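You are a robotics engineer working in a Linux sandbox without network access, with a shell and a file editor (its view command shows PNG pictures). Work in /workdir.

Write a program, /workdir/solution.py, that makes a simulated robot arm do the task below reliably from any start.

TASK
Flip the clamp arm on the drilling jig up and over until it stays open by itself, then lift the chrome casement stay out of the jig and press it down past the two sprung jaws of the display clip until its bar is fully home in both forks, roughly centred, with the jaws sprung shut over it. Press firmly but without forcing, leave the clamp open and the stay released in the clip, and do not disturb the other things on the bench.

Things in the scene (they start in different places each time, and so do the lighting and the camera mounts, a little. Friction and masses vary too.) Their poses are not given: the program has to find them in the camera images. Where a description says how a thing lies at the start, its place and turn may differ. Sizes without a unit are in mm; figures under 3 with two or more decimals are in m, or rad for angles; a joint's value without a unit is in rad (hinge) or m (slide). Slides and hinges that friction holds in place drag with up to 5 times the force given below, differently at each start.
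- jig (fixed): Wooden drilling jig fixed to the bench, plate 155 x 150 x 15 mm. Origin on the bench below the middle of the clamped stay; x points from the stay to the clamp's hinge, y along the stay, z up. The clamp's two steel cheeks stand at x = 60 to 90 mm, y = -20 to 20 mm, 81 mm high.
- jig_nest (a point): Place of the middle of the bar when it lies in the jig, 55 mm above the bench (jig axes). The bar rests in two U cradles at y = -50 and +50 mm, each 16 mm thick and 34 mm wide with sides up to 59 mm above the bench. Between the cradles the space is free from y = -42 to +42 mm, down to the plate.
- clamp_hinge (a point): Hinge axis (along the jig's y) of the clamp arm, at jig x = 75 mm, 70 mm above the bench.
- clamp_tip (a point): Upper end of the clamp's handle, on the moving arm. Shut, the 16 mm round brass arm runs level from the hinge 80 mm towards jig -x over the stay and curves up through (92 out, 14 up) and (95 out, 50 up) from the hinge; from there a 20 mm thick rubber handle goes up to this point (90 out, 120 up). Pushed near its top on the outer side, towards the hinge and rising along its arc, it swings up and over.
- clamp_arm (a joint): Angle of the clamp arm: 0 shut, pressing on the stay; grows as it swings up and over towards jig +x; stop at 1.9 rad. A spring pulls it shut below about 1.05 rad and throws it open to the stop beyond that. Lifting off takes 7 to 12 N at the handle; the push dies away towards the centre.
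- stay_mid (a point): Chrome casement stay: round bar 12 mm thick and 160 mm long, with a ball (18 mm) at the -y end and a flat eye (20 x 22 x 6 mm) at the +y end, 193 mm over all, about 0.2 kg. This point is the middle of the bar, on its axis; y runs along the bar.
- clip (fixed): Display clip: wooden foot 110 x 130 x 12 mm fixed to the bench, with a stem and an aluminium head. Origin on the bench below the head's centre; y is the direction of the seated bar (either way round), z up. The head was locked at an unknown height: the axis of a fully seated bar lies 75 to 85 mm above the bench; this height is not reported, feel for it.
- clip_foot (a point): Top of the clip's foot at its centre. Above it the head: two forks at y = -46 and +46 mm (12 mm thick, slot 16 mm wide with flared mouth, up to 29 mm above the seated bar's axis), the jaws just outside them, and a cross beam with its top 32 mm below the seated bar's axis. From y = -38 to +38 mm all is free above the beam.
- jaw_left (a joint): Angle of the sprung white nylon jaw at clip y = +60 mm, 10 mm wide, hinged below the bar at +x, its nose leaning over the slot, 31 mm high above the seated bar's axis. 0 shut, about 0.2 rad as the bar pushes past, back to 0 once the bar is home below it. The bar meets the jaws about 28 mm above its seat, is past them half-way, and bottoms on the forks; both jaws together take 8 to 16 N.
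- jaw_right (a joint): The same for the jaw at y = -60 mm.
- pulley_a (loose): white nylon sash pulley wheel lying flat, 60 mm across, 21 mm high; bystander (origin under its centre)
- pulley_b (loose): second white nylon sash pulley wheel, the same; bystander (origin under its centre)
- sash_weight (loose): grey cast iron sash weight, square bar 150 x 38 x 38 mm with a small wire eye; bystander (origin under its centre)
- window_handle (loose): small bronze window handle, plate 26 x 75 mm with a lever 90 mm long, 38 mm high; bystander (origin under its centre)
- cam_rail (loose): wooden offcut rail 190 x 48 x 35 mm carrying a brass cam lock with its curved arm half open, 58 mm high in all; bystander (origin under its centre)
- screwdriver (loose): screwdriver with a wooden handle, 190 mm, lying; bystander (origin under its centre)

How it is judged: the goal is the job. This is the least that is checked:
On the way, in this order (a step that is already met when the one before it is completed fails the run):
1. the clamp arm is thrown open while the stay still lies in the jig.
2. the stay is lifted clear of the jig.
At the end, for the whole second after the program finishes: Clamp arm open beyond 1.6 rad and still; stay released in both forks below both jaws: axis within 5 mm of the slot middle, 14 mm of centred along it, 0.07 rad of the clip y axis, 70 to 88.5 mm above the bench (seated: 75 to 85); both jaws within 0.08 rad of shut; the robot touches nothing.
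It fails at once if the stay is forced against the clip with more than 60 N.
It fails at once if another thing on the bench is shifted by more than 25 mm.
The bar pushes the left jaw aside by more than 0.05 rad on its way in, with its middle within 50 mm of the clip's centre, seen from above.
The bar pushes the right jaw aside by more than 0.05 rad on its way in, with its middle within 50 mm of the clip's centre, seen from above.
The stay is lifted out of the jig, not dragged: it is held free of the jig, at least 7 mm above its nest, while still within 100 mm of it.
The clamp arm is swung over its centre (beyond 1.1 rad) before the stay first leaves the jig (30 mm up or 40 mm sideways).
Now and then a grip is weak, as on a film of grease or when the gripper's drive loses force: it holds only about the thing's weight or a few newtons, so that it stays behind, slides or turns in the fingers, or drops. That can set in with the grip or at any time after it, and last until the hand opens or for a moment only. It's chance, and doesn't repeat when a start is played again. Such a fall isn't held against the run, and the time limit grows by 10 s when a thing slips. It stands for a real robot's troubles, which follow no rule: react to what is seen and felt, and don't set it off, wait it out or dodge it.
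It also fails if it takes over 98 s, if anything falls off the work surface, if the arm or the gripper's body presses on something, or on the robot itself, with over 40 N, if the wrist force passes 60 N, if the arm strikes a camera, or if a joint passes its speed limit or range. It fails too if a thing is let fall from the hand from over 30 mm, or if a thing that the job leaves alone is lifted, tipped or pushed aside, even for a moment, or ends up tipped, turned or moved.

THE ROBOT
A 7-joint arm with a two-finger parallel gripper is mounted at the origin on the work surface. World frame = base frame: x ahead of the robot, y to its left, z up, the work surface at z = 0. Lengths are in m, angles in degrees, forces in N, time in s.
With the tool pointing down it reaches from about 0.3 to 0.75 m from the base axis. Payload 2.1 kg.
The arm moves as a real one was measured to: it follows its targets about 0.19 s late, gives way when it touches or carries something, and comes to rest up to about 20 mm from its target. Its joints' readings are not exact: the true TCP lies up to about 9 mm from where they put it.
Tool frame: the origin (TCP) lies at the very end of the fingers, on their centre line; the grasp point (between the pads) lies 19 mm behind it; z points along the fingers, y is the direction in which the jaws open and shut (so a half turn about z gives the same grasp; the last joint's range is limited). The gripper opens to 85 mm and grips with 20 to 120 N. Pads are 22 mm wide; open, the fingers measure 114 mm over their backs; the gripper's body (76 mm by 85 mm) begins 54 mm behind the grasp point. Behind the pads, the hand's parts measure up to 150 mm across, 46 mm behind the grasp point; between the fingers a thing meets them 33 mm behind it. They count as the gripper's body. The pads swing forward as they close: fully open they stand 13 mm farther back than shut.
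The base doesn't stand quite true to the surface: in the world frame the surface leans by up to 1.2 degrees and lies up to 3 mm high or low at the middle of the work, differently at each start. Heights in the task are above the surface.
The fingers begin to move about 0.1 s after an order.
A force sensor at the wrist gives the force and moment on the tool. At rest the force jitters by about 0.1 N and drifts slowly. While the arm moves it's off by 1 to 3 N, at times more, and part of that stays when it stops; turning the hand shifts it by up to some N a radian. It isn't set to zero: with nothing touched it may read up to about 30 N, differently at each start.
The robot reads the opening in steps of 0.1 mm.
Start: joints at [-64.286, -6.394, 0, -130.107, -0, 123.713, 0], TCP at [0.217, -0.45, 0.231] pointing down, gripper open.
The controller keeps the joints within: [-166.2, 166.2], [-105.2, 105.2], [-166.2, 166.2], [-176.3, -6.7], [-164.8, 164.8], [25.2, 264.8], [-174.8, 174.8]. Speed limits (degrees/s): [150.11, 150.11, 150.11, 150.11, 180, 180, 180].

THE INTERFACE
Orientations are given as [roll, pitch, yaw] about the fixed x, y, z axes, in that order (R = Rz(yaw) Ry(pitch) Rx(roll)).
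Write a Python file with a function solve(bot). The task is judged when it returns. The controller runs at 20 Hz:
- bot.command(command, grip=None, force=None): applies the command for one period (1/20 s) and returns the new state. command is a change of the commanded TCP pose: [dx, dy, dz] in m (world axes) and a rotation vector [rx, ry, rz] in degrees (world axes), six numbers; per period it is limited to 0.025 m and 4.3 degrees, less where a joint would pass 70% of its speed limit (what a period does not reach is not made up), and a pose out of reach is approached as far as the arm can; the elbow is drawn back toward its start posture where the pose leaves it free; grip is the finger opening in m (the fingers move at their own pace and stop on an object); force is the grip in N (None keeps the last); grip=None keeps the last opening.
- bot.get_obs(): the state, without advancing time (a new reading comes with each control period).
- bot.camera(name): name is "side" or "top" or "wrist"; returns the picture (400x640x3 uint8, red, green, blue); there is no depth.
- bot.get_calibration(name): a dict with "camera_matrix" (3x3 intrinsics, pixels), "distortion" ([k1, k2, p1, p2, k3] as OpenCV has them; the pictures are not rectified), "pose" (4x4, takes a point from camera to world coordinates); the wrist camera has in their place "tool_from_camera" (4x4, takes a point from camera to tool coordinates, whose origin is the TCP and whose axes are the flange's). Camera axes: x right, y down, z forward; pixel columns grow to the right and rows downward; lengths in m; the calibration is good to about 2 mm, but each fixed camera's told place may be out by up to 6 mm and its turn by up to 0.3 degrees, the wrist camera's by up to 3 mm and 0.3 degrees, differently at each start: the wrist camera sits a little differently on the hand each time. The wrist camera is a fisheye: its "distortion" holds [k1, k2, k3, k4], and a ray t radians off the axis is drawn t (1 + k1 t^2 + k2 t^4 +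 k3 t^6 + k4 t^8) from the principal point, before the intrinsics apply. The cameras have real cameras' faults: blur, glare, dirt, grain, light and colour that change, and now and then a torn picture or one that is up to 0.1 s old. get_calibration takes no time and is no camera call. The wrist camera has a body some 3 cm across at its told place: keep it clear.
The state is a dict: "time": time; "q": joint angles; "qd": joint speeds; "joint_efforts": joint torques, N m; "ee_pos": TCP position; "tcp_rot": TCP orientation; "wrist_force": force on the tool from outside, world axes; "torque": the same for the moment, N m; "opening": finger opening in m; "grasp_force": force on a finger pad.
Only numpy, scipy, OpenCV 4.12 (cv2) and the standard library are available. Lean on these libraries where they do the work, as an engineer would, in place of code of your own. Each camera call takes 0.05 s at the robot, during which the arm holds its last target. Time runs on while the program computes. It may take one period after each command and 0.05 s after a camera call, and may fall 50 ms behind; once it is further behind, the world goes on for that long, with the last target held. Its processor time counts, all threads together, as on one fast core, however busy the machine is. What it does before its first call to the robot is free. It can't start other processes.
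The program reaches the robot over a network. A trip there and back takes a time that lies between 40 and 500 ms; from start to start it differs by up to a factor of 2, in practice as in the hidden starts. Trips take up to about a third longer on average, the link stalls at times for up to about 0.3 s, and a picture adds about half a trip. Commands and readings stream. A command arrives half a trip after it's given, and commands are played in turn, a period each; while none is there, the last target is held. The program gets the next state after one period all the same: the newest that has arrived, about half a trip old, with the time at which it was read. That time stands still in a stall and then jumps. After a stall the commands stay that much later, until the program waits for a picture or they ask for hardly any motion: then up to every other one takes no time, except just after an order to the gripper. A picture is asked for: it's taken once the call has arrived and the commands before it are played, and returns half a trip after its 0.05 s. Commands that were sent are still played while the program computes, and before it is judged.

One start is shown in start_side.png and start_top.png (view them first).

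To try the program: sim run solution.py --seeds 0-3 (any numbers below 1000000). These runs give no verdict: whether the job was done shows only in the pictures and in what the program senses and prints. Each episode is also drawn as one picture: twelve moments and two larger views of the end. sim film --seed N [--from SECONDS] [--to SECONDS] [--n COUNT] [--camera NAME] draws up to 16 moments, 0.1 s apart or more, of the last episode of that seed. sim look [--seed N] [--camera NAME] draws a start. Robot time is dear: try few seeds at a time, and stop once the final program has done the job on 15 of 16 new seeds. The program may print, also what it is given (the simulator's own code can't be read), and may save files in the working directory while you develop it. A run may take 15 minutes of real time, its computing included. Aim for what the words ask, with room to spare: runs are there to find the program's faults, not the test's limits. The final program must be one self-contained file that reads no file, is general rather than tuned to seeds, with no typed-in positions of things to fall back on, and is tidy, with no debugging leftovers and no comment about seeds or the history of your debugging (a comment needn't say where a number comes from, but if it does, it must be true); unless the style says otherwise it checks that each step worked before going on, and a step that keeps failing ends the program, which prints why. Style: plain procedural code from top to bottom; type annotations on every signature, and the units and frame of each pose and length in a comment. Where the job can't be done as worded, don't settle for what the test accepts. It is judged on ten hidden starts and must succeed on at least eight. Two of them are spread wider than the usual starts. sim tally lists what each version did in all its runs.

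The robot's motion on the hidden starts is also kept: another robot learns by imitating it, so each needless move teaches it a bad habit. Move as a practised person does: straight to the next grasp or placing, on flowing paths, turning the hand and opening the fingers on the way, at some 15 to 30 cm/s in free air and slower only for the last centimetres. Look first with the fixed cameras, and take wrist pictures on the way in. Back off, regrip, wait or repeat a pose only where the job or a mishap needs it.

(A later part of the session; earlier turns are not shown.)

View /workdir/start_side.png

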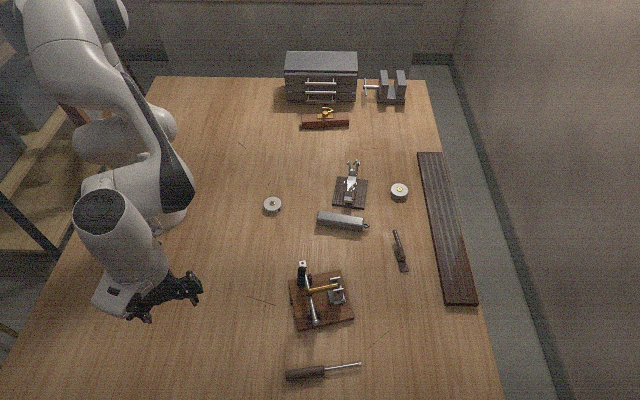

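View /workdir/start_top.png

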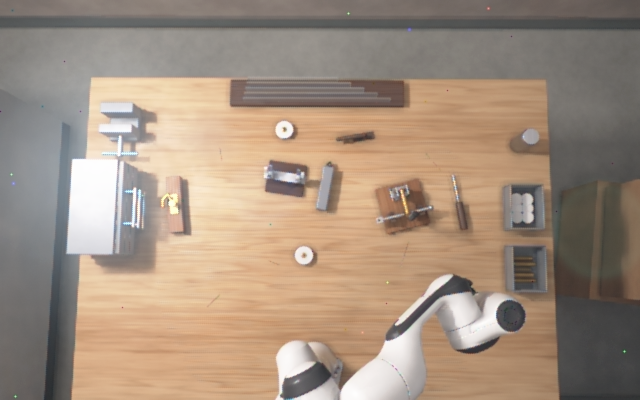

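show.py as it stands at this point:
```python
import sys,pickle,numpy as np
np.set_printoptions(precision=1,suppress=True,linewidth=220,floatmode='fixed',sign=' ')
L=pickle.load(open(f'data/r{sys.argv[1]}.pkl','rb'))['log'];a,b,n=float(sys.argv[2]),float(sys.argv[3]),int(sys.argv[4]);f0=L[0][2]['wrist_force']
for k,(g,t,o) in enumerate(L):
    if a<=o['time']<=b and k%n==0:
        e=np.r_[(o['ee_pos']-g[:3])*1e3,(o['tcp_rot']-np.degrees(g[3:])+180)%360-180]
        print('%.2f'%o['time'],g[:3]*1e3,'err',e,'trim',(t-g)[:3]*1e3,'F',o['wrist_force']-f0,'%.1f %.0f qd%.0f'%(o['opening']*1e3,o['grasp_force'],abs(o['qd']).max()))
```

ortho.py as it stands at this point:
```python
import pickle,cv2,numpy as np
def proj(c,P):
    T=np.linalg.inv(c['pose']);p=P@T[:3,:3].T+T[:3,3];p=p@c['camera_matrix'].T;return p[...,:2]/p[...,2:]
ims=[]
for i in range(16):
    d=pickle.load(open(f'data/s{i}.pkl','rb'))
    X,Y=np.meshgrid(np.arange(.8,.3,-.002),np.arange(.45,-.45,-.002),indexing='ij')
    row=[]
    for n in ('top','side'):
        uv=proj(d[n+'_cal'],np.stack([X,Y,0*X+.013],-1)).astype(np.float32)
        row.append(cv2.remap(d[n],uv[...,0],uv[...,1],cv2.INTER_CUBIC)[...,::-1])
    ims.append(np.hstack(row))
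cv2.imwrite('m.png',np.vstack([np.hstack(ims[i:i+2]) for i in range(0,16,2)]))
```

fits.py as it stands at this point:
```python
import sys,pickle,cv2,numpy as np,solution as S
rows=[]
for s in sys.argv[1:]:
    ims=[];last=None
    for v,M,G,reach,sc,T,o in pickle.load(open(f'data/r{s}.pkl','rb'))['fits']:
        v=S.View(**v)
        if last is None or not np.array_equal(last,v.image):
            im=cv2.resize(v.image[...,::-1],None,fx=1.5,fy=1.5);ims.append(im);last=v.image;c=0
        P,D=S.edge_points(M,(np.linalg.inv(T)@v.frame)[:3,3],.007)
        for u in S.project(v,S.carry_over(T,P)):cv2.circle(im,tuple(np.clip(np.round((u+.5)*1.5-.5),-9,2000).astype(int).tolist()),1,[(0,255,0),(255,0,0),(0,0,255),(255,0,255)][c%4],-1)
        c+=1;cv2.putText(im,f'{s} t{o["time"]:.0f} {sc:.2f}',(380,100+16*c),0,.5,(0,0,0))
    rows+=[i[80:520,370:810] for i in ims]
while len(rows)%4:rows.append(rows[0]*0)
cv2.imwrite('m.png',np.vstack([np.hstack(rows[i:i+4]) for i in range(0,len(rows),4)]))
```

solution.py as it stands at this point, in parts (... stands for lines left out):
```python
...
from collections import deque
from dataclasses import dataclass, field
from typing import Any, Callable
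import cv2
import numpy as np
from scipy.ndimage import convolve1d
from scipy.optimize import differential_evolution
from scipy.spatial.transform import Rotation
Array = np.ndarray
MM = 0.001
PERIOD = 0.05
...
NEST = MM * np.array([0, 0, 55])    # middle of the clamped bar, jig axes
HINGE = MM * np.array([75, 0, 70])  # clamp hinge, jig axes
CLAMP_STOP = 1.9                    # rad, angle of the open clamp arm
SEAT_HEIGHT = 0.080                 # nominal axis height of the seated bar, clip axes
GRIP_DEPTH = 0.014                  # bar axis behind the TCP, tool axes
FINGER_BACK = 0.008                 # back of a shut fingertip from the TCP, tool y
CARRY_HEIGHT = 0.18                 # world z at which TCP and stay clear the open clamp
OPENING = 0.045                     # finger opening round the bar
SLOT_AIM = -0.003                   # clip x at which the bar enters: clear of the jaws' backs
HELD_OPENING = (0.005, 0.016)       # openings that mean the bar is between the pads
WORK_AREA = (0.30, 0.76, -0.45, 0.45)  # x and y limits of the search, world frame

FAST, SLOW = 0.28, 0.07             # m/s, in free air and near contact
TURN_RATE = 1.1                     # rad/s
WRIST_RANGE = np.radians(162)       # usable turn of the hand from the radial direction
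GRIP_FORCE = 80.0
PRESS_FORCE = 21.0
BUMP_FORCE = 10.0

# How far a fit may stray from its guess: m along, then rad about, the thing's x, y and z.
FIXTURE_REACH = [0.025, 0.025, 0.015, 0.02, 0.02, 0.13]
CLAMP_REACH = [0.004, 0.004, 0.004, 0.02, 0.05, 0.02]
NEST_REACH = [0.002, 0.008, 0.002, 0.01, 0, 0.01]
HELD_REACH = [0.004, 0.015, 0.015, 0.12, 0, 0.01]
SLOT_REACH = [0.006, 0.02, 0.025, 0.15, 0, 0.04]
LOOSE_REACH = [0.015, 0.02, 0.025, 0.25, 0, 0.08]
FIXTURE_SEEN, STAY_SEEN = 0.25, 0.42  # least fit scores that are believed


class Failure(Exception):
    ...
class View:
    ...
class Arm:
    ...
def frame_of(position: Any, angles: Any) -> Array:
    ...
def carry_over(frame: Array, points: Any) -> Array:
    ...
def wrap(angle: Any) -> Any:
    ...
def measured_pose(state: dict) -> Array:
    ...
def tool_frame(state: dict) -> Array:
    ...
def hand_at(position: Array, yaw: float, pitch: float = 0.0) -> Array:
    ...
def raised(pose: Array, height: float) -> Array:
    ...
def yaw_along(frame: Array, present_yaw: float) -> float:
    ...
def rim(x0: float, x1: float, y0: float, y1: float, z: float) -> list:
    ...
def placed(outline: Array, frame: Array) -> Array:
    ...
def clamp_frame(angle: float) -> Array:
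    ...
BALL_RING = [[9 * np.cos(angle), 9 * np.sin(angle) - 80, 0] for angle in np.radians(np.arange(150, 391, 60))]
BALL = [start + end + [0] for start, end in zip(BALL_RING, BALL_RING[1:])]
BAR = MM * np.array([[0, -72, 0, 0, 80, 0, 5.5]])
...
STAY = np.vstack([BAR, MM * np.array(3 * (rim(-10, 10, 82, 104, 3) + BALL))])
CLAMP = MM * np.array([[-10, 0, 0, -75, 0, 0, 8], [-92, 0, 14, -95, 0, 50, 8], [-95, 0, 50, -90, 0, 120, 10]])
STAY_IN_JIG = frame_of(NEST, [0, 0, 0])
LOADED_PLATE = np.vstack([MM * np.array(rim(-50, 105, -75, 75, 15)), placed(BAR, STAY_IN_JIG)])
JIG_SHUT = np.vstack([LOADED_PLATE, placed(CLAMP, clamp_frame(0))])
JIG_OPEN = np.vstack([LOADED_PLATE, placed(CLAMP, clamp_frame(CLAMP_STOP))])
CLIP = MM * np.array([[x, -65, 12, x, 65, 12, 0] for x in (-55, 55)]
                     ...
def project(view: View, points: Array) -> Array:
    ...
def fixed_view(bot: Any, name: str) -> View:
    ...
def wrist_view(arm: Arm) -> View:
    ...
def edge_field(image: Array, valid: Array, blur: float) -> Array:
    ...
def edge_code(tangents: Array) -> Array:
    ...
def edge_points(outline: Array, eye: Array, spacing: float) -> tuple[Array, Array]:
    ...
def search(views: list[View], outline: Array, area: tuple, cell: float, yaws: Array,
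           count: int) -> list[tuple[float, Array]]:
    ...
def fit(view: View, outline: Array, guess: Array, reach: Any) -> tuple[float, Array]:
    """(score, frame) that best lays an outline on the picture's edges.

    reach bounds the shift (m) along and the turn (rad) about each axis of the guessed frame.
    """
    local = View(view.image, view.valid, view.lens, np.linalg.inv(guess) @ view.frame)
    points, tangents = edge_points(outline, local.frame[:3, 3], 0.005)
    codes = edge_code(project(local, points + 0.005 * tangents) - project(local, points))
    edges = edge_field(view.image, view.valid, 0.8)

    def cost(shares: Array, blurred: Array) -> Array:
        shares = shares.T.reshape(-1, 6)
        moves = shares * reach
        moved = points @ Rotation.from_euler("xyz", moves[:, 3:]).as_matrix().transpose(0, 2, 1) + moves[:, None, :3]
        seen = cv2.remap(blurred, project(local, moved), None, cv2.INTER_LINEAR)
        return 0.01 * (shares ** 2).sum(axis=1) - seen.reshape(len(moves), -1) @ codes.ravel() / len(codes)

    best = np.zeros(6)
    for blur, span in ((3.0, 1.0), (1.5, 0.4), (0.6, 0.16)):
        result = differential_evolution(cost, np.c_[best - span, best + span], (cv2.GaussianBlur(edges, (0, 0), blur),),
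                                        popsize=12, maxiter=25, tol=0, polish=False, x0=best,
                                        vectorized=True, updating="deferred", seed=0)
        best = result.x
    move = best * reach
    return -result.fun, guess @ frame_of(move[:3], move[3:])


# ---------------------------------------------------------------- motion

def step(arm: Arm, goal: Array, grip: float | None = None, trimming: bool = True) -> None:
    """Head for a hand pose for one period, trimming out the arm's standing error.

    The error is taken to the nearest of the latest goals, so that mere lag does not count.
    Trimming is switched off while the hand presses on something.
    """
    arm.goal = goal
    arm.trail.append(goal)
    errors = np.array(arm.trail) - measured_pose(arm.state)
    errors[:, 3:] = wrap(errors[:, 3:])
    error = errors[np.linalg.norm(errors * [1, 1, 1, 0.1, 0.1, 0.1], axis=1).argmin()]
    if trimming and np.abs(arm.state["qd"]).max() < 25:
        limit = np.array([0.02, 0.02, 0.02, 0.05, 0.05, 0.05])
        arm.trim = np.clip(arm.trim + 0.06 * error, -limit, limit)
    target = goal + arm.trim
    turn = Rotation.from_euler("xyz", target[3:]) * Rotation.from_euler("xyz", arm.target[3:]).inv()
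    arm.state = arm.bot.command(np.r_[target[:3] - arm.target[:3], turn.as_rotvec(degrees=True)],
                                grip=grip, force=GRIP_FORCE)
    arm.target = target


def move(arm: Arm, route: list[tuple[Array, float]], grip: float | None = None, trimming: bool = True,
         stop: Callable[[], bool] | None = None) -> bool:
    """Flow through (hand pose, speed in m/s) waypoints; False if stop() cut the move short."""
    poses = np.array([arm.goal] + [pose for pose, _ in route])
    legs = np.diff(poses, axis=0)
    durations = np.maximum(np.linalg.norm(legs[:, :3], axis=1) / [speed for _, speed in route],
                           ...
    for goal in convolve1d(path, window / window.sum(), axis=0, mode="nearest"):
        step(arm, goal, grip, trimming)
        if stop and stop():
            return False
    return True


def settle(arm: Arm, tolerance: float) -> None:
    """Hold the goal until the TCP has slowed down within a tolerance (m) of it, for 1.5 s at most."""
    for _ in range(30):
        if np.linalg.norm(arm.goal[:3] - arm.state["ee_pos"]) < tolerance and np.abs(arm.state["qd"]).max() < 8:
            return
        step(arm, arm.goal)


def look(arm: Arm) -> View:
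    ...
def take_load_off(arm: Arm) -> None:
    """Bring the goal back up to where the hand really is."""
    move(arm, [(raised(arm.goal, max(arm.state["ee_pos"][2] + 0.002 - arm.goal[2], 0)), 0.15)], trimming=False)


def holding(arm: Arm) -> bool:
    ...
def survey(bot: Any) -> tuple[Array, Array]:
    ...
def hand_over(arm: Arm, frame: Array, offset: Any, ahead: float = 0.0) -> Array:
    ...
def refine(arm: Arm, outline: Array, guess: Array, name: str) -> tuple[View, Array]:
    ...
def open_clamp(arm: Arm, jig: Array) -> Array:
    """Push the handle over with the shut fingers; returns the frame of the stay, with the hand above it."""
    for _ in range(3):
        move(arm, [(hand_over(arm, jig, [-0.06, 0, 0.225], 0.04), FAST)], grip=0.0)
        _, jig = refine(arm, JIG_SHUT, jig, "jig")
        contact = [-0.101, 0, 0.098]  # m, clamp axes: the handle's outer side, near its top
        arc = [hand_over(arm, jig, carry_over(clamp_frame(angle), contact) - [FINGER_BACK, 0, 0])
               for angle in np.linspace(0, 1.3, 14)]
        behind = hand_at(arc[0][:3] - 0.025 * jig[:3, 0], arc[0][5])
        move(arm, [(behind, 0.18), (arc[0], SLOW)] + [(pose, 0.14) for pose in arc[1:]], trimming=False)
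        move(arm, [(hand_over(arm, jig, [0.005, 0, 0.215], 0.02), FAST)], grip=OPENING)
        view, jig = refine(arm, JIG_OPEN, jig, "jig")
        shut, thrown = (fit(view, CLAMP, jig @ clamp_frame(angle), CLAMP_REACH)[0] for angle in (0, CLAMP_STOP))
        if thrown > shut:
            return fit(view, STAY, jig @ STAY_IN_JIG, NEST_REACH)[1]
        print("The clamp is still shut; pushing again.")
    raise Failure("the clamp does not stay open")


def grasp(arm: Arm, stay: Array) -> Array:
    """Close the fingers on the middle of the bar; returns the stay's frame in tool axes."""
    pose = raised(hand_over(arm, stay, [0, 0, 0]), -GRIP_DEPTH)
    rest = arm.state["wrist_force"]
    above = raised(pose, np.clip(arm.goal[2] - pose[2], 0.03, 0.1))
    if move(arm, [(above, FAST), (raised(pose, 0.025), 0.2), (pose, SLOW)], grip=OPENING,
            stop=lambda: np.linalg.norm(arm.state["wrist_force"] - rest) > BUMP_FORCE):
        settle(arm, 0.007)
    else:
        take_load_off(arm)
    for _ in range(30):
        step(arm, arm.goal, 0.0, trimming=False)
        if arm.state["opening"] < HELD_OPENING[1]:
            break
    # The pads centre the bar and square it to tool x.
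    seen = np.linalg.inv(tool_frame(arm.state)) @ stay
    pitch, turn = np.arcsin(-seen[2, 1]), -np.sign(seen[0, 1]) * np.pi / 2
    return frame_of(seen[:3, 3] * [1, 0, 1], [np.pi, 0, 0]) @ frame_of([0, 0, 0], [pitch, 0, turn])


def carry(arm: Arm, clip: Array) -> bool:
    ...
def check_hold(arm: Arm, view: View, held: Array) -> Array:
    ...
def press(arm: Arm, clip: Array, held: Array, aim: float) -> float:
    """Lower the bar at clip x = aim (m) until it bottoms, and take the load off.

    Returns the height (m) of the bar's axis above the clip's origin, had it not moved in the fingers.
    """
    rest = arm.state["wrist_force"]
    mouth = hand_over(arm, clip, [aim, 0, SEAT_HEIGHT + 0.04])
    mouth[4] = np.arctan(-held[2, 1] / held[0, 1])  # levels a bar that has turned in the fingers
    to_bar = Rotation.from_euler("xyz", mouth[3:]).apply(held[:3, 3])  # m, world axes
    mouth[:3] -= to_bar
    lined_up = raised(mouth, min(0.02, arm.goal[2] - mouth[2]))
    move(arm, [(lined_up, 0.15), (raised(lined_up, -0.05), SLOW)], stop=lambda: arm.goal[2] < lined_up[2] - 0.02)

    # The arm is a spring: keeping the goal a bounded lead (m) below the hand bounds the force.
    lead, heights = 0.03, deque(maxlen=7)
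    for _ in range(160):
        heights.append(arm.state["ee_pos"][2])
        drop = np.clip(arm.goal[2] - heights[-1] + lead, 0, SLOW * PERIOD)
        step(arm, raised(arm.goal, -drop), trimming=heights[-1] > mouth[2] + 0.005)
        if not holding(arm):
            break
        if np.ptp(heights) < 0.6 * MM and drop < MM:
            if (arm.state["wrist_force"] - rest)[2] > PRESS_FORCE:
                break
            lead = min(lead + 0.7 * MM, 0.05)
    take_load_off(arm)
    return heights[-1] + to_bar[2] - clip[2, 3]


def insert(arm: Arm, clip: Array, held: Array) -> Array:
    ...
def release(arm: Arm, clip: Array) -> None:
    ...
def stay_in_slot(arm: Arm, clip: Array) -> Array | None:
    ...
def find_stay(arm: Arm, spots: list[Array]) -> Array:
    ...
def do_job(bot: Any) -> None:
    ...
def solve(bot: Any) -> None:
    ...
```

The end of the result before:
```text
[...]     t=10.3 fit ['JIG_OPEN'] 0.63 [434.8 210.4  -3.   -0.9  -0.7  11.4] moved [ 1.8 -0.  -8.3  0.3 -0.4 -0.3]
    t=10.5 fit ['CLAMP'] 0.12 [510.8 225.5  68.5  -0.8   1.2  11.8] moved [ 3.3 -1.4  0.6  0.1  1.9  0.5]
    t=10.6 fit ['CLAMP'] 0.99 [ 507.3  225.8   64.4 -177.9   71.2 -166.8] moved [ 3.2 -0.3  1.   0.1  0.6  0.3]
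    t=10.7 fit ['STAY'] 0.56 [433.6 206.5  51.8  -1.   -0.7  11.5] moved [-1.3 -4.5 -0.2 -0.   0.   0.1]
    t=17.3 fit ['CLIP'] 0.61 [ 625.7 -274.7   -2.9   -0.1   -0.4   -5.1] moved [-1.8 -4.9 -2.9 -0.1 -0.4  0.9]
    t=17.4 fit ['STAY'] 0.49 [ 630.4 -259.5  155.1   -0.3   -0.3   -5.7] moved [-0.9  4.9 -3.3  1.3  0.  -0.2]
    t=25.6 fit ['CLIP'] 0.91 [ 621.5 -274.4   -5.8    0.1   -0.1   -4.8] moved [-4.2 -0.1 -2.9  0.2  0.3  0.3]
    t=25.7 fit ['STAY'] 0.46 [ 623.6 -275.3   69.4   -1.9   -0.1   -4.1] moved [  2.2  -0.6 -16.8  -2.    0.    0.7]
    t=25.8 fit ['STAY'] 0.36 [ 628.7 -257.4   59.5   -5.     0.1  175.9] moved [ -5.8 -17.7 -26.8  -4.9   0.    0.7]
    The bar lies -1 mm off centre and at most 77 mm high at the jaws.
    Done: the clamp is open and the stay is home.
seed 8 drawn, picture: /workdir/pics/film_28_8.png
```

```bash
cd /workdir; python3 fits.py 6 7 8; python3 show.py 8 15.5 26 2 | cut -c1-170
```

View /workdir/m.png

```text
15.59 [ 591.7 -180.9  155.6] err [-67.5 146.0   7.1   1.0  -0.7   4.5] trim [ 1.6  6.1  3.3] F [-0.6  0.7 -2.5] 9.3 78 qd22
15.66 [ 602.2 -206.8  154.0] err [-71.2 154.6   7.8   1.1  -0.8   4.9] trim [ 2.7  5.7  3.5] F [ 0.7  0.4 -2.1] 9.3 78 qd24
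15.78 [ 612.4 -231.7  152.4] err [-68.9 148.2   7.8   1.0  -0.9   4.9] trim [ 3.2  5.7  3.6] F [ 0.9 -0.8 -3.2] 9.3 78 qd29
15.89 [ 620.6 -252.0  151.1] err [-66.0 142.0   8.1   0.9  -1.0   4.8] trim [ 3.2  5.7  3.6] F [ 0.7 -0.6 -2.4] 9.3 78 qd32
15.98 [ 625.7 -264.4  150.4] err [-61.5 132.1   8.1   0.8  -1.0   4.6] trim [ 3.2  5.7  3.6] F [ 0.0 -0.3 -3.3] 9.3 78 qd35
16.05 [ 627.7 -269.3  150.0] err [-56.3 120.5   7.9   0.7  -1.0   4.2] trim [ 3.2  5.7  3.6] F [-0.1  0.6 -2.3] 9.3 78 qd38
16.18 [ 628.0 -270.0  150.0] err [-42.1  87.6   6.7   0.5  -0.9   3.1] trim [ 3.2  5.7  3.6] F [ 0.2  0.7 -2.7] 9.3 78 qd44
16.29 [ 628.0 -270.0  150.0] err [-30.5  59.4   5.4   0.3  -0.9   2.1] trim [ 3.2  5.7  3.6] F [-0.5  0.2 -2.5] 9.3 78 qd46
16.40 [ 628.0 -270.0  150.0] err [-20.3  33.0   3.4   0.2  -1.0   1.2] trim [ 3.2  5.7  3.6] F [ 0.5 -1.0 -2.4] 9.3 78 qd41
16.49 [ 628.0 -270.0  150.0] err [-13.5  15.1   0.8   0.1  -1.2   0.6] trim [ 3.2  5.7  3.6] F [ 0.1 -0.3 -2.6] 9.3 78 qd32
16.59 [ 628.0 -270.0  150.0] err [-7.9  3.4 -2.3 -0.0 -1.3  0.2] trim [ 3.5  5.9  3.7] F [ 0.2 -1.5 -2.1] 9.3 78 qd20
16.70 [ 628.0 -270.0  150.0] err [-3.6  0.0 -4.9 -0.1 -1.3  0.1] trim [ 4.1  6.2  4.1] F [ 0.2 -0.3 -2.5] 9.3 78 qd8
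17.41 [ 628.0 -270.0  149.9] err [ 3.1  6.3 -3.7  0.3  0.1  0.5] trim [ 4.0  6.2  4.7] F [ 0.1  0.2 -2.4] 9.3 78 qd0
17.54 [ 627.7 -270.4  148.6] err [ 3.5  6.8 -2.3  0.3 -0.0  0.4] trim [ 3.4  6.1  5.2] F [-0.2  0.3 -2.5] 9.3 78 qd0
17.60 [ 626.7 -271.8  143.9] err [ 4.5  8.2  2.4  0.3 -0.3  0.3] trim [ 2.8  5.8  5.7] F [-0.2  0.3 -2.5] 9.3 78 qd0
17.74 [ 625.1 -274.0  135.5] err [ 6.2 10.8 10.8  0.3 -0.7  0.0] trim [ 2.4  5.1  6.1] F [-0.1  0.6 -2.6] 9.3 78 qd1
17.84 [ 623.6 -276.1  125.6] err [ 7.8 13.1 20.5  0.3 -1.1 -0.2] trim [ 1.9  4.2  6.4] F [ 0.1  0.5 -2.7] 9.3 78 qd3
17.95 [ 622.8 -277.3  116.6] err [ 8.4 13.9 29.3  0.3 -1.2 -0.4] trim [ 1.5  3.3  6.8] F [ 0.0  0.1 -2.4] 9.3 78 qd2
18.05 [ 622.5 -277.6  109.0] err [ 8.1 13.6 36.2  0.3 -1.2 -0.5] trim [ 1.1  2.5  7.1] F [ 0.3  0.7 -2.0] 9.3 78 qd5
18.13 [ 622.5 -277.6  102.0] err [ 6.9 12.5 40.9  0.2 -0.9 -0.6] trim [ 0.8  1.7  7.4] F [ 0.0  0.7 -1.7] 9.3 78 qd7
18.25 [ 622.5 -277.6  102.0] err [ 3.4  9.3 33.6 -0.3 -0.5 -0.6] trim [ 0.5  0.9  7.5] F [ 0.1  0.2 -1.8] 9.3 78 qd9
18.34 [ 622.5 -277.6  101.4] err [-0.6  6.3 26.1 -0.9 -0.2 -0.5] trim [ 0.5  0.4  7.7] F [-0.7  0.1 -2.2] 9.3 78 qd8
18.45 [ 622.5 -277.6   94.4] err [-3.7  3.5 23.1 -1.4  0.1 -0.5] trim [ 0.8 -0.2  7.5] F [-0.1 -0.4 -2.3] 9.3 78 qd8
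18.52 [ 622.5 -277.6   87.4] err [-4.2  2.4 23.9 -1.5  0.2 -0.5] trim [ 1.3 -0.5  7.4] F [-0.7 -0.1 -2.5] 9.3 78 qd7
18.65 [ 622.5 -277.6   80.4] err [-4.2  2.3 23.7 -1.6  0.4 -0.6] trim [ 1.5 -0.7  7.4] F [ 0.2  0.2 -3.0] 9.3 78 qd3
18.75 [ 622.5 -277.6   73.4] err [-3.7  2.8 28.7 -1.6  0.5 -0.5] trim [ 1.5 -0.7  7.4] F [-0.1  0.4 -2.5] 9.3 78 qd3
18.83 [ 622.5 -277.6   71.1] err [-2.7  2.7 30.2 -1.4  0.5 -0.5] trim [ 1.5 -0.7  7.4] F [ 0.0  0.6 -2.1] 9.3 78 qd4
18.95 [ 622.5 -277.6   69.5] err [-1.2  2.0 28.1 -1.1  0.4 -0.5] trim [ 1.5 -0.7  7.4] F [-0.2  0.5 -1.8] 9.3 78 qd8
19.04 [ 622.5 -277.6   64.6] err [-0.6  1.4 27.4 -1.0  0.4 -0.5] trim [ 1.5 -0.7  7.4] F [-0.2  0.0 -1.9] 9.3 78 qd8
19.12 [ 622.5 -277.6   58.8] err [-0.6  1.2 26.7 -0.9  0.4 -0.4] trim [ 1.5 -0.7  7.4] F [-0.2  0.2 -1.9] 9.3 78 qd8
19.20 [ 622.5 -277.6   51.8] err [-0.6  0.8 29.5 -0.9  0.3 -0.3] trim [ 1.5 -0.7  7.4] F [-2.0  1.4  7.6] 9.3 79 qd3
19.35 [ 622.5 -277.6   50.6] err [-0.5  0.6 30.7 -0.9  0.2 -0.1] trim [ 1.5 -0.7  7.4] F [-2.5  1.4  6.1] 9.3 79 qd2
19.44 [ 622.5 -277.6   50.5] err [-0.5  0.6 30.7 -0.9  0.2 -0.0] trim [ 1.5 -0.7  7.4] F [-2.9  1.8  7.3] 9.3 79 qd2
19.53 [ 622.5 -277.6   50.5] err [-0.5  0.5 30.5 -0.9  0.2  0.0] trim [ 1.5 -0.7  7.4] F [-2.9  1.6  8.3] 9.3 79 qd2
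19.62 [ 622.5 -277.6   49.4] err [-0.1  0.2 31.0 -0.7  0.2  0.1] trim [ 1.5 -0.7  7.4] F [-3.3  1.9 10.6] 9.3 79 qd4
19.75 [ 622.5 -277.6   47.8] err [ 0.6 -0.3 31.5 -0.5  0.2  0.1] trim [ 1.5 -0.7  7.4] F [-3.1  1.4 10.8] 9.3 79 qd2
19.84 [ 622.5 -277.6   47.1] err [ 0.7 -0.5 31.9 -0.5  0.2  0.1] trim [ 1.5 -0.7  7.4] F [-3.0  1.3 10.7] 9.3 79 qd2
19.93 [ 622.5 -277.6   46.8] err [ 0.8 -0.5 32.1 -0.4  0.2  0.2] trim [ 1.5 -0.7  7.4] F [-3.1  1.5 10.8] 9.3 80 qd2
20.05 [ 622.5 -277.6   46.8] err [ 0.8 -0.5 32.0 -0.4  0.2  0.2] trim [ 1.5 -0.7  7.4] F [-3.3  1.5 10.9] 9.3 80 qd2
20.12 [ 622.5 -277.6   46.5] err [ 0.9 -0.7 32.0 -0.4  0.2  0.2] trim [ 1.5 -0.7  7.4] F [-3.2  1.3 11.5] 9.3 80 qd1
20.20 [ 622.5 -277.6   45.4] err [ 1.0 -0.8 32.6 -0.4  0.2  0.3] trim [ 1.5 -0.7  7.4] F [-2.9  0.9 10.5] 9.3 79 qd1
20.35 [ 622.5 -277.6   43.1] err [ 1.2 -0.9 30.6 -0.3  0.3  0.2] trim [ 1.5 -0.7  7.4] F [-0.1 -0.5  4.9] 9.3 79 qd5
20.43 [ 622.5 -277.6   39.1] err [ 1.4 -0.5 30.4 -0.3  0.4  0.2] trim [ 1.5 -0.7  7.4] F [ 2.4 -0.1 -4.9] 9.3 78 qd6
20.52 [ 622.5 -277.6   33.2] err [ 1.5  0.2 28.2 -0.3  0.4  0.3] trim [ 1.5 -0.7  7.4] F [-0.9  2.0  5.6] 9.3 80 qd7
20.52 [ 622.5 -277.6   28.7] err [ 1.5  0.2 32.8 -0.3  0.4  0.3] trim [ 1.5 -0.7  7.4] F [-0.9  2.0  5.6] 9.3 80 qd7
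20.74 [ 622.5 -277.6   28.7] err [ 2.2 -0.1 32.5 -0.3  0.2  0.5] trim [ 1.5 -0.7  7.4] F [-1.3  1.5  5.8] 9.3 79 qd1
20.84 [ 622.5 -277.6   28.3] err [ 2.2 -0.0 32.8 -0.3  0.2  0.6] trim [ 1.5 -0.7  7.4] F [-1.4  1.5  7.1] 9.3 80 qd1
20.93 [ 622.5 -277.6   27.6] err [ 2.2 -0.1 33.5 -0.3  0.2  0.6] trim [ 1.5 -0.7  7.4] F [-1.4  1.7  7.3] 9.3 80 qd1
21.03 [ 622.5 -277.6   26.1] err [ 2.1 -0.0 34.8 -0.3  0.3  0.6] trim [ 1.5 -0.7  7.4] F [-2.8  2.0 11.2] 9.3 80 qd1
21.14 [ 622.5 -277.6   24.5] err [ 2.2 -0.0 36.3 -0.3  0.3  0.6] trim [ 1.5 -0.7  7.4] F [-2.6  2.0 12.5] 9.3 80 qd1
21.24 [ 622.5 -277.6   23.2] err [ 2.3 -0.1 37.7 -0.2  0.3  0.6] trim [ 1.5 -0.7  7.4] F [-2.9  2.1 12.7] 9.3 80 qd1
21.32 [ 622.5 -277.6   21.7] err [ 2.3 -0.1 39.1 -0.2  0.3  0.7] trim [ 1.5 -0.7  7.4] F [-3.2  2.1 12.9] 9.3 80 qd1
21.45 [ 622.5 -277.6   20.3] err [ 2.4 -0.1 40.5 -0.2  0.3  0.7] trim [ 1.5 -0.7  7.4] F [-3.2  2.3 13.5] 9.3 80 qd1
21.53 [ 622.5 -277.6   18.9] err [ 2.4 -0.1 41.9 -0.2  0.3  0.7] trim [ 1.5 -0.7  7.4] F [-3.5  2.3 14.3] 9.3 80 qd1
21.65 [ 622.5 -277.6   17.4] err [ 2.7 -0.2 43.3 -0.1  0.3  0.8] trim [ 1.5 -0.7  7.4] F [-3.7  2.3 15.2] 9.3 80 qd1
21.74 [ 622.5 -277.6   16.0] err [ 2.8 -0.3 44.7 -0.1  0.3  0.8] trim [ 1.5 -0.7  7.4] F [-3.6  2.4 15.9] 9.3 81 qd1
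21.84 [ 622.5 -277.6   14.6] err [ 3.0 -0.3 46.1 -0.1  0.3  0.8] trim [ 1.5 -0.7  7.4] F [-3.5  2.4 16.3] 9.3 81 qd1
21.94 [ 622.5 -277.6   13.1] err [ 3.1 -0.3 47.5 -0.0  0.3  0.8] trim [ 1.5 -0.7  7.4] F [-3.9  2.3 17.2] 9.3 81 qd1
22.04 [ 622.5 -277.6   11.7] err [ 3.1 -0.3 48.9 -0.0  0.3  0.8] trim [ 1.5 -0.7  7.4] F [-3.8  2.4 17.6] 9.3 81 qd1
22.13 [ 622.5 -277.6   11.1] err [ 3.4 -0.4 49.5  0.0  0.2  0.9] trim [ 1.5 -0.7  7.4] F [-4.5  2.5 18.9] 9.3 81 qd1
22.24 [ 622.5 -277.6   12.5] err [ 3.4 -0.4 48.1  0.0  0.3  0.9] trim [ 1.5 -0.7  7.4] F [-4.8  2.6 20.0] 9.3 81 qd1
22.33 [ 622.5 -277.6   17.6] err [ 3.5 -0.4 42.9  0.1  0.3  0.9] trim [ 1.5 -0.7  7.4] F [-4.9  2.8 20.5] 9.3 81 qd1
22.44 [ 622.5 -277.6   27.5] err [ 3.5 -0.5 33.0  0.1  0.3  0.9] trim [ 1.5 -0.7  7.4] F [-4.6  2.9 20.9] 9.3 81 qd1
22.54 [ 622.5 -277.6   40.5] err [ 3.8 -0.5 20.0  0.1  0.2  0.9] trim [ 1.5 -0.7  7.4] F [-4.9  3.1 21.6] 9.3 81 qd1
22.64 [ 622.5 -277.6   52.1] err [ 4.0 -0.6  8.3  0.2  0.2  1.0] trim [ 1.5 -0.7  7.4] F [-4.7  2.9 21.7] 9.3 81 qd0
22.73 [ 622.5 -277.6   59.3] err [ 4.0 -0.5  1.1  0.2  0.2  1.0] trim [ 1.5 -0.7  7.4] F [-4.6  2.8 21.6] 9.3 81 qd1
22.85 [ 622.5 -277.6   62.1] err [ 4.0 -0.6 -1.7  0.2  0.2  1.0] trim [ 1.5 -0.7  7.4] F [-4.2  2.6 20.0] 9.3 81 qd0
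22.95 [ 622.5 -277.6   62.6] err [ 4.1 -0.7 -1.8  0.2  0.2  1.0] trim [ 1.5 -0.7  7.4] F [-2.9  2.1 14.1] 9.3 80 qd0
23.03 [ 622.5 -277.6   62.6] err [ 4.2 -0.7 -1.6  0.2  0.2  1.1] trim [ 1.5 -0.7  7.4] F [-1.6  1.4  8.6] 9.3 80 qd1
23.14 [ 622.5 -277.6   62.6] err [ 4.3 -0.8 -1.3  0.2  0.1  1.1] trim [ 1.5 -0.7  7.4] F [-1.2  1.4  4.2] 9.3 79 qd1
23.23 [ 622.5 -277.6   62.6] err [ 4.4 -1.0 -0.7  0.3  0.1  1.1] trim [ 1.5 -0.7  7.4] F [-0.2  0.6 -0.6] 9.3 79 qd0
23.34 [ 622.5 -277.6   62.6] err [ 4.4 -1.1 -0.7  0.3  0.1  1.1] trim [ 1.5 -0.7  7.4] F [-0.1  0.7 -0.2] 9.3 79 qd0
23.43 [ 622.5 -277.6   62.6] err [ 4.4 -1.2 -0.7  0.3  0.1  1.2] trim [ 1.5 -0.7  7.4] F [-0.2  0.4 -0.8] 14.0 0 qd1
23.52 [ 622.5 -277.6   62.7] err [ 4.5 -1.4 -0.3  0.3  0.1  1.1] trim [ 1.3 -0.6  7.4] F [-0.1  0.1  0.0] 27.6 0 qd1
23.64 [ 622.5 -277.6   64.6] err [ 4.4 -1.8 -1.8  0.3  0.1  1.1] trim [ 0.7 -0.4  7.4] F [-0.1  0.1 -0.1] 44.5 0 qd1
23.75 [ 622.5 -277.6   71.3] err [ 4.4 -1.9 -8.6  0.4  0.1  1.1] trim [ 0.2 -0.2  7.4] F [-0.2  0.1  0.0] 45.0 0 qd0
23.83 [ 622.4 -277.7   84.5] err [  4.5  -1.8 -21.8   0.4   0.1   1.1] trim [-0.3  0.0  7.4] F [-0.0  0.1 -0.1] 45.0 0 qd0
23.94 [ 620.5 -278.9  102.2] err [  6.5  -0.5 -39.5   0.4   0.2   1.1] trim [-0.9  0.3  7.4] F [-0.1  0.1  0.0] 45.0 0 qd0
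24.03 [ 613.8 -283.1  120.5] err [ 13.2   3.7 -57.7   0.4   0.4   1.1] trim [-1.4  0.5  7.4] F [-0.1  0.2 -0.1] 45.0 0 qd0
24.12 [ 601.2 -291.0  136.9] err [ 26.1  11.5 -73.4   0.4   0.8   1.1] trim [-2.0  0.7  7.4] F [-0.1  0.0 -0.3] 45.0 0 qd1
24.23 [ 586.8 -300.0  149.7] err [ 41.3  20.1 -82.6   0.6   1.2   1.1] trim [-2.6  0.9  7.3] F [ 0.2  0.6 -1.1] 45.0 0 qd5
24.34 [ 576.4 -306.5  157.7] err [ 51.4  26.6 -81.2   0.6   1.5   1.0] trim [-3.2  1.2  7.3] F [-0.1  0.3 -1.1] 45.0 0 qd13
24.44 [ 572.1 -309.3  161.1] err [ 54.5  28.8 -69.2   0.5   1.6   0.9] trim [-3.8  1.5  7.4] F [ 0.6  1.2 -1.3] 45.0 0 qd17
24.53 [ 571.2 -309.8  161.7] err [ 52.6  26.2 -51.7   0.5   1.5   0.8] trim [-4.4  1.8  7.6] F [ 0.4  0.8 -0.4] 45.0 0 qd20
24.63 [ 571.2 -309.8  161.7] err [ 46.4  18.7 -30.9   0.7   1.1   0.4] trim [-5.2  2.2  7.7] F [ 0.9  1.2  0.3] 45.0 0 qd24
24.74 [ 571.2 -309.8  161.7] err [ 33.9   7.8 -12.3   0.7   0.5  -0.5] trim [-6.4  2.8  7.3] F [-0.6 -0.2 -0.4] 45.0 0 qd24
24.84 [ 571.2 -309.8  161.7] err [20.9 -0.7 -0.8  0.7  0.2 -1.2] trim [-7.8  3.6  6.6] F [-1.2 -0.6  1.4] 45.0 0 qd19
24.93 [ 571.2 -309.8  161.7] err [12.7 -4.3  4.5  0.6  0.1 -1.5] trim [-9.1  4.4  5.8] F [-1.0 -0.4  0.8] 45.0 0 qd13
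25.02 [ 571.2 -309.8  161.7] err [ 7.4 -4.6  6.5  0.5  0.1 -1.7] trim [-10.2   5.1   5.0] F [-0.1  0.2  0.6] 45.0 0 qd8
```

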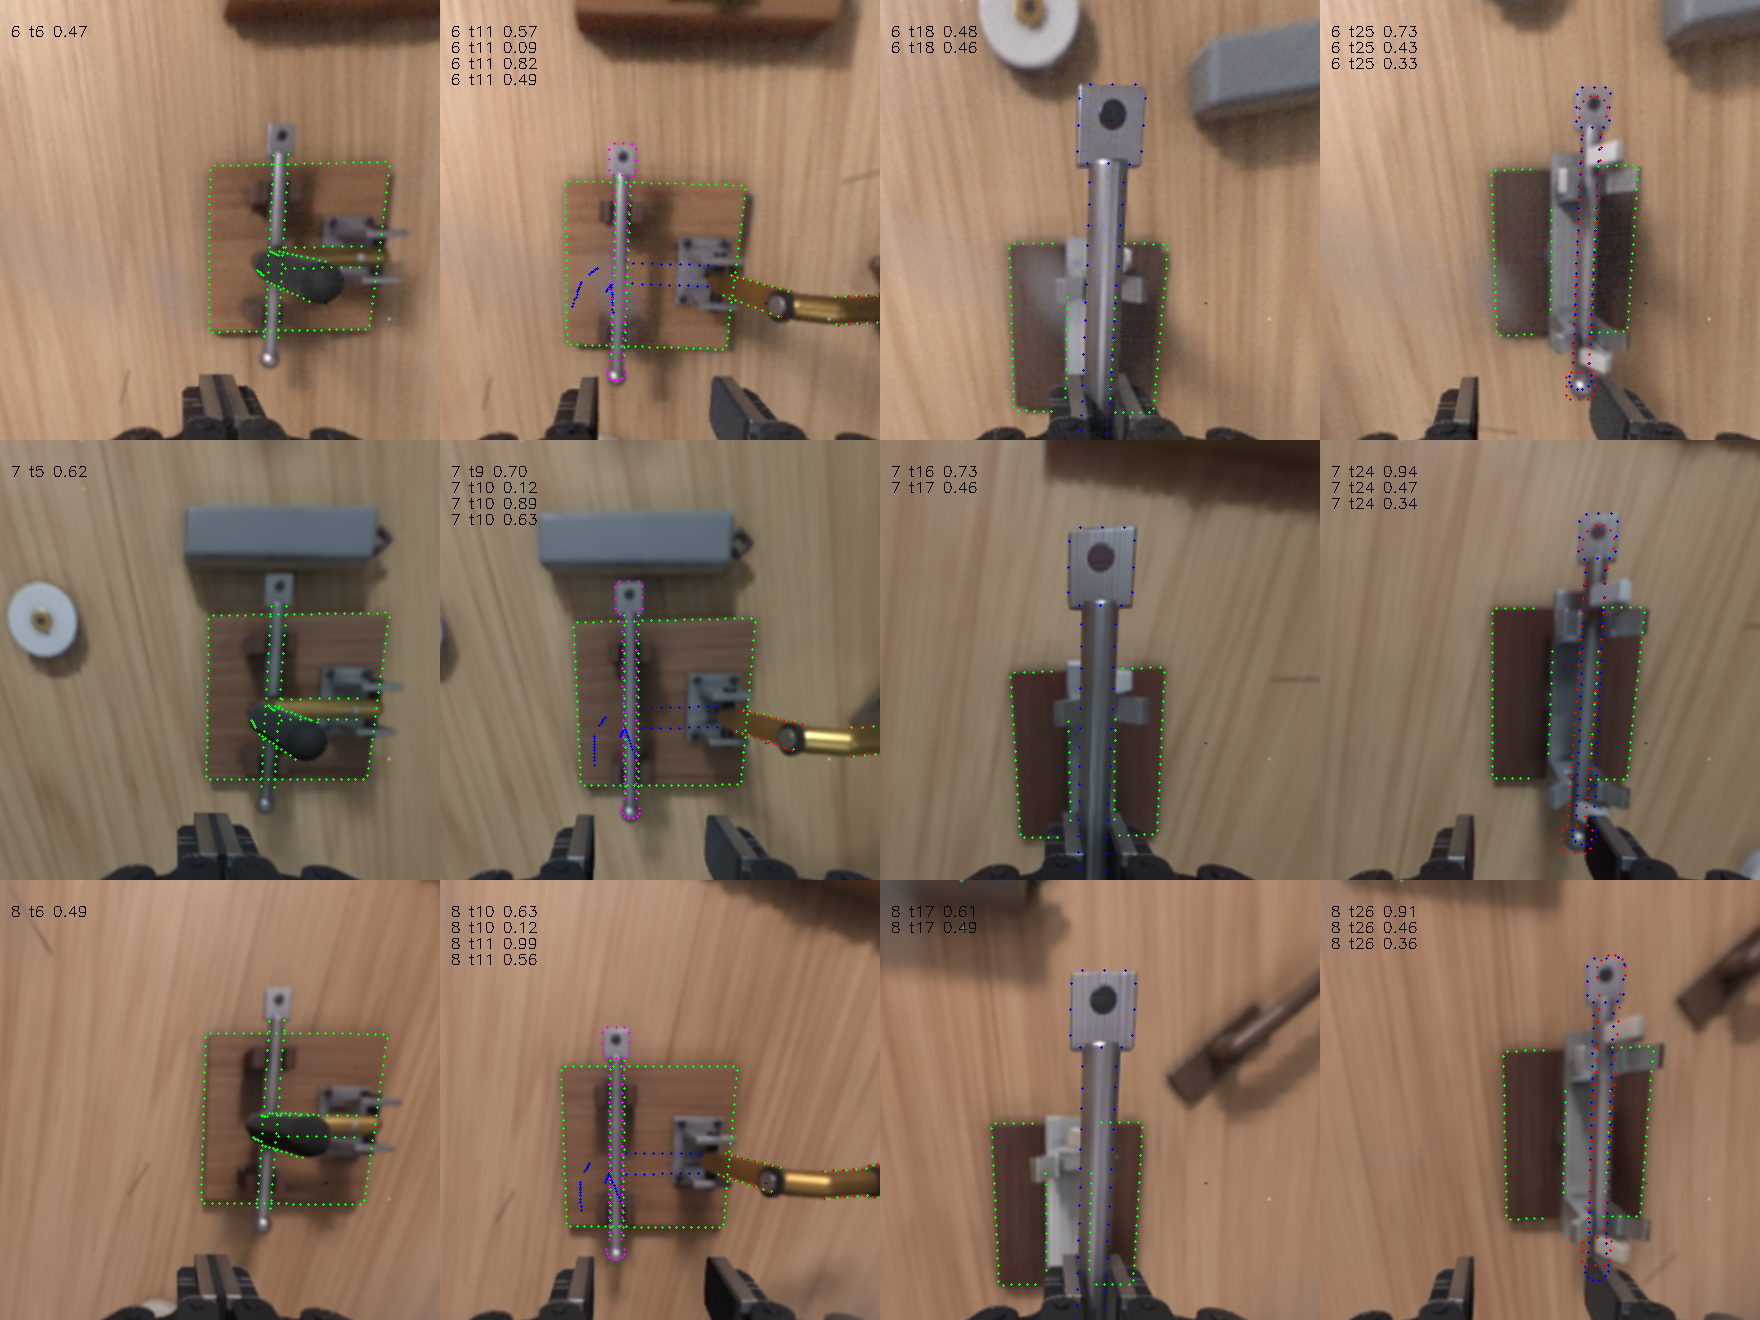

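```bash
cd /workdir; python3 - <<'E'
s=open('solution.py').read()
s=s.replace("trimming: bool = True","trimming: bool = False").replace(", trimming=False","")
s=s.replace('''for one period, trimming out the arm's standing error.

    The error is taken to the nearest of the latest goals, so that mere lag does not count.
    Trimming is switched off while the hand presses on something.
''','''for one period.

    Trimming, for precise approaches, integrates away the arm's standing error. That error is
    taken to the nearest of the latest goals, so that mere lag does not count.
''')
s=s.replace("def settle(arm: Arm, tolerance: float) -> None:","def settle(arm: Arm, tolerance: float, trimming: bool = False) -> None:").replace("        step(arm, arm.goal)\n","        step(arm, arm.goal, trimming=trimming)\n")
s=s.replace("settle(arm, 0.007)","settle(arm, 0.007, trimming=True)").replace("(pose, SLOW)], grip=OPENING,\n","(pose, SLOW)], grip=OPENING, trimming=True,\n")
s=s.replace("SLOW)], stop=lambda: arm.goal[2] < lined_up[2] - 0.02)","SLOW)], trimming=True,\n         stop=lambda: arm.goal[2] < lined_up[2] - 0.02)")
s=s.replace('''+ 0.002 - arm.goal[2], 0)''','''- arm.target[2], 0)''').replace("Bring the goal back up","Bring the target back up")
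s=s.replace('''    # The arm is a spring: keeping the goal a bounded lead (m) below the hand bounds the force.
    lead, heights = 0.03, deque(maxlen=7)''','''    # The arm is a spring, softer with reach: a bounded lead (m) of the target bounds the force.
    lead, heights = np.clip(0.1 * np.sum(mouth[:2] ** 2), 0.026, 0.05), deque(maxlen=7)''')
s=s.replace("drop = np.clip(arm.goal[2] -","drop = np.clip(arm.target[2] -").replace("lead + 0.7 * MM, 0.05","lead + 0.7 * MM, 0.07").replace("PRESS_FORCE = 21.0","PRESS_FORCE = 20.0")
s=s.replace("return fit(view, STAY, jig @ STAY_IN_JIG, NEST_REACH)[1]","return jig @ STAY_IN_JIG").replace("NEST_REACH = [0.002, 0.008, 0.002, 0.01, 0, 0.01]\n","")
s=s.replace('''    edges = edge_field(view.image, view.valid, 0.8)
''','''    in_sight = cv2.remap(view.valid, project(local, points[None]), None, cv2.INTER_NEAREST).sum()
    codes /= max(in_sight, 0.6 * len(points))
    edges = edge_field(view.image, view.valid, 0.8)
''').replace(" @ codes.ravel() / len(codes)"," @ codes.ravel()")
s=s.replace("codes /= max(in_sight,","codes /= max(float(in_sight),")
open('solution.py','w').write(s)
E
cat > t6.py <<'E'
import pickle,numpy as np,solution as S
yaws=np.radians(np.arange(-90,90,6));MM=.001
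eye=MM*np.array(S.rim(-10,10,82,104,56));base=MM*np.array(S.rim(55,97,-30,30,19));arm=S.placed(S.CLAMP[:1],S.clamp_frame(0));bar=S.placed(S.BAR,S.STAY_IN_JIG)
Ms={'cur':S.JIG_SHUT,'eye':np.vstack([S.JIG_SHUT,eye]),'eye+base':np.vstack([S.JIG_SHUT,eye,base]),'eye+arm':np.vstack([S.JIG_SHUT,eye,arm,arm])}
for i in range(16):
    d=pickle.load(open(f'data/s{i}.pkl','rb'))
    class B:
        camera=staticmethod(lambda n:d[n]);get_calibration=staticmethod(lambda n:d[n+'_cal'])
    V=[S.fixed_view(B,n) for n in('top','side')];out=[]
    C=S.search(V,S.CLIP,S.WORK_AREA,.004,yaws,1)[0][1]
    for n,M in Ms.items():
        j=S.search(V,M,S.WORK_AREA,.004,yaws,10);J=j[0][1]
        s,X=next((s,X) for s,X in j[1:] if np.linalg.norm(X[:3,3]-C[:3,3])>.12)
        out+=['%s %.2f/%.2f (%3.0f) |'%(n,j[0][0],s,1e3*np.linalg.norm(X[:3,3]-J[:3,3]))]
    print(i,*out)
for s in range(9):
    d=pickle.load(open(f'data/r{s}.pkl','rb'));J=[f for f in d['fits'] if len(f[1])>6][0][5];f0=d['log'][0][2]['wrist_force']
    P=[S.carry_over(np.linalg.inv(J),o['ee_pos']) for g,t,o in d['log'] if o['opening']<.002 and np.linalg.norm((o['wrist_force']-f0)[:2])>3.5]
    print(s,(np.array(P)[[0,len(P)//2,-1]]*1e3).round().tolist())
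E
python3 t6.py
```

```text
0 cur 0.35/0.28 (240) | eye 0.33/0.26 (240) | eye+base 0.30/0.23 (240) | eye+arm 0.37/0.22 (223) |
1 cur 0.42/0.26 ( 29) | eye 0.41/0.24 ( 29) | eye+base 0.39/0.23 ( 29) | eye+arm 0.40/0.22 (249) |
2 cur 0.37/0.24 (349) | eye 0.36/0.23 (349) | eye+base 0.33/0.20 ( 29) | eye+arm 0.40/0.23 (148) |
3 cur 0.49/0.25 (200) | eye 0.46/0.24 (200) | eye+base 0.44/0.22 (200) | eye+arm 0.48/0.25 ( 28) |
4 cur 0.36/0.28 (392) | eye 0.35/0.26 (392) | eye+base 0.33/0.23 (393) | eye+arm 0.38/0.23 (393) |
5 cur 0.44/0.29 (312) | eye 0.43/0.27 (309) | eye+base 0.40/0.25 (309) | eye+arm 0.44/0.22 (519) |
6 cur 0.38/0.21 ( 34) | eye 0.36/0.19 (284) | eye+base 0.34/0.18 ( 34) | eye+arm 0.34/0.21 (153) |
7 cur 0.45/0.26 (263) | eye 0.42/0.25 (263) | eye+base 0.40/0.24 ( 28) | eye+arm 0.43/0.25 (101) |
8 cur 0.38/0.23 ( 36) | eye 0.35/0.21 (148) | eye+base 0.33/0.22 ( 28) | eye+arm 0.37/0.21 (296) |
9 cur 0.33/0.22 (261) | eye 0.30/0.20 (382) | eye+base 0.29/0.18 (253) | eye+arm 0.30/0.23 (176) |
10 cur 0.34/0.27 (212) | eye 0.32/0.25 (161) | eye+base 0.32/0.22 (406) | eye+arm 0.36/0.25 (137) |
11 cur 0.29/0.25 (305) | eye 0.27/0.23 (301) | eye+base 0.24/0.21 (305) | eye+arm 0.26/0.20 (358) |
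12 cur 0.37/0.27 ( 29) | eye 0.35/0.23 (324) | eye+base 0.34/0.22 ( 29) | eye+arm 0.36/0.21 (120) |
13 cur 0.32/0.25 (122) | eye 0.31/0.22 (122) | eye+base 0.29/0.19 (126) | eye+arm 0.32/0.21 (100) |
14 cur 0.34/0.28 (290) | eye 0.31/0.26 (292) | eye+base 0.28/0.25 (292) | eye+arm 0.35/0.21 (565) |
15 cur 0.39/0.27 ( 29) | eye 0.38/0.25 ( 30) | eye+base 0.37/0.24 ( 29) | eye+arm 0.39/0.21 (162) |
0 [[-38.0, -6.0, 172.0], [-7.0, -6.0, 193.0], [56.0, -7.0, 211.0]]
1 [[-33.0, 4.0, 174.0], [-8.0, 4.0, 192.0], [44.0, 2.0, 211.0]]
2 [[-40.0, -5.0, 170.0], [-3.0, -6.0, 194.0], [66.0, -7.0, 208.0]]
3 [[-38.0, 8.0, 172.0], [-12.0, 7.0, 191.0], [39.0, 6.0, 209.0]]
4 [[-38.0, -5.0, 171.0], [-8.0, -5.0, 192.0], [43.0, -6.0, 209.0]]
5 [[-39.0, 3.0, 169.0], [-7.0, 2.0, 192.0], [40.0, 1.0, 207.0]]
6 [[-40.0, -2.0, 168.0], [-14.0, -3.0, 188.0], [48.0, -4.0, 208.0]]
7 [[-37.0, -0.0, 171.0], [-0.0, -1.0, 196.0], [60.0, -2.0, 210.0]]
8 [[-34.0, -2.0, 172.0], [-2.0, -3.0, 192.0], [49.0, -4.0, 207.0]]
```

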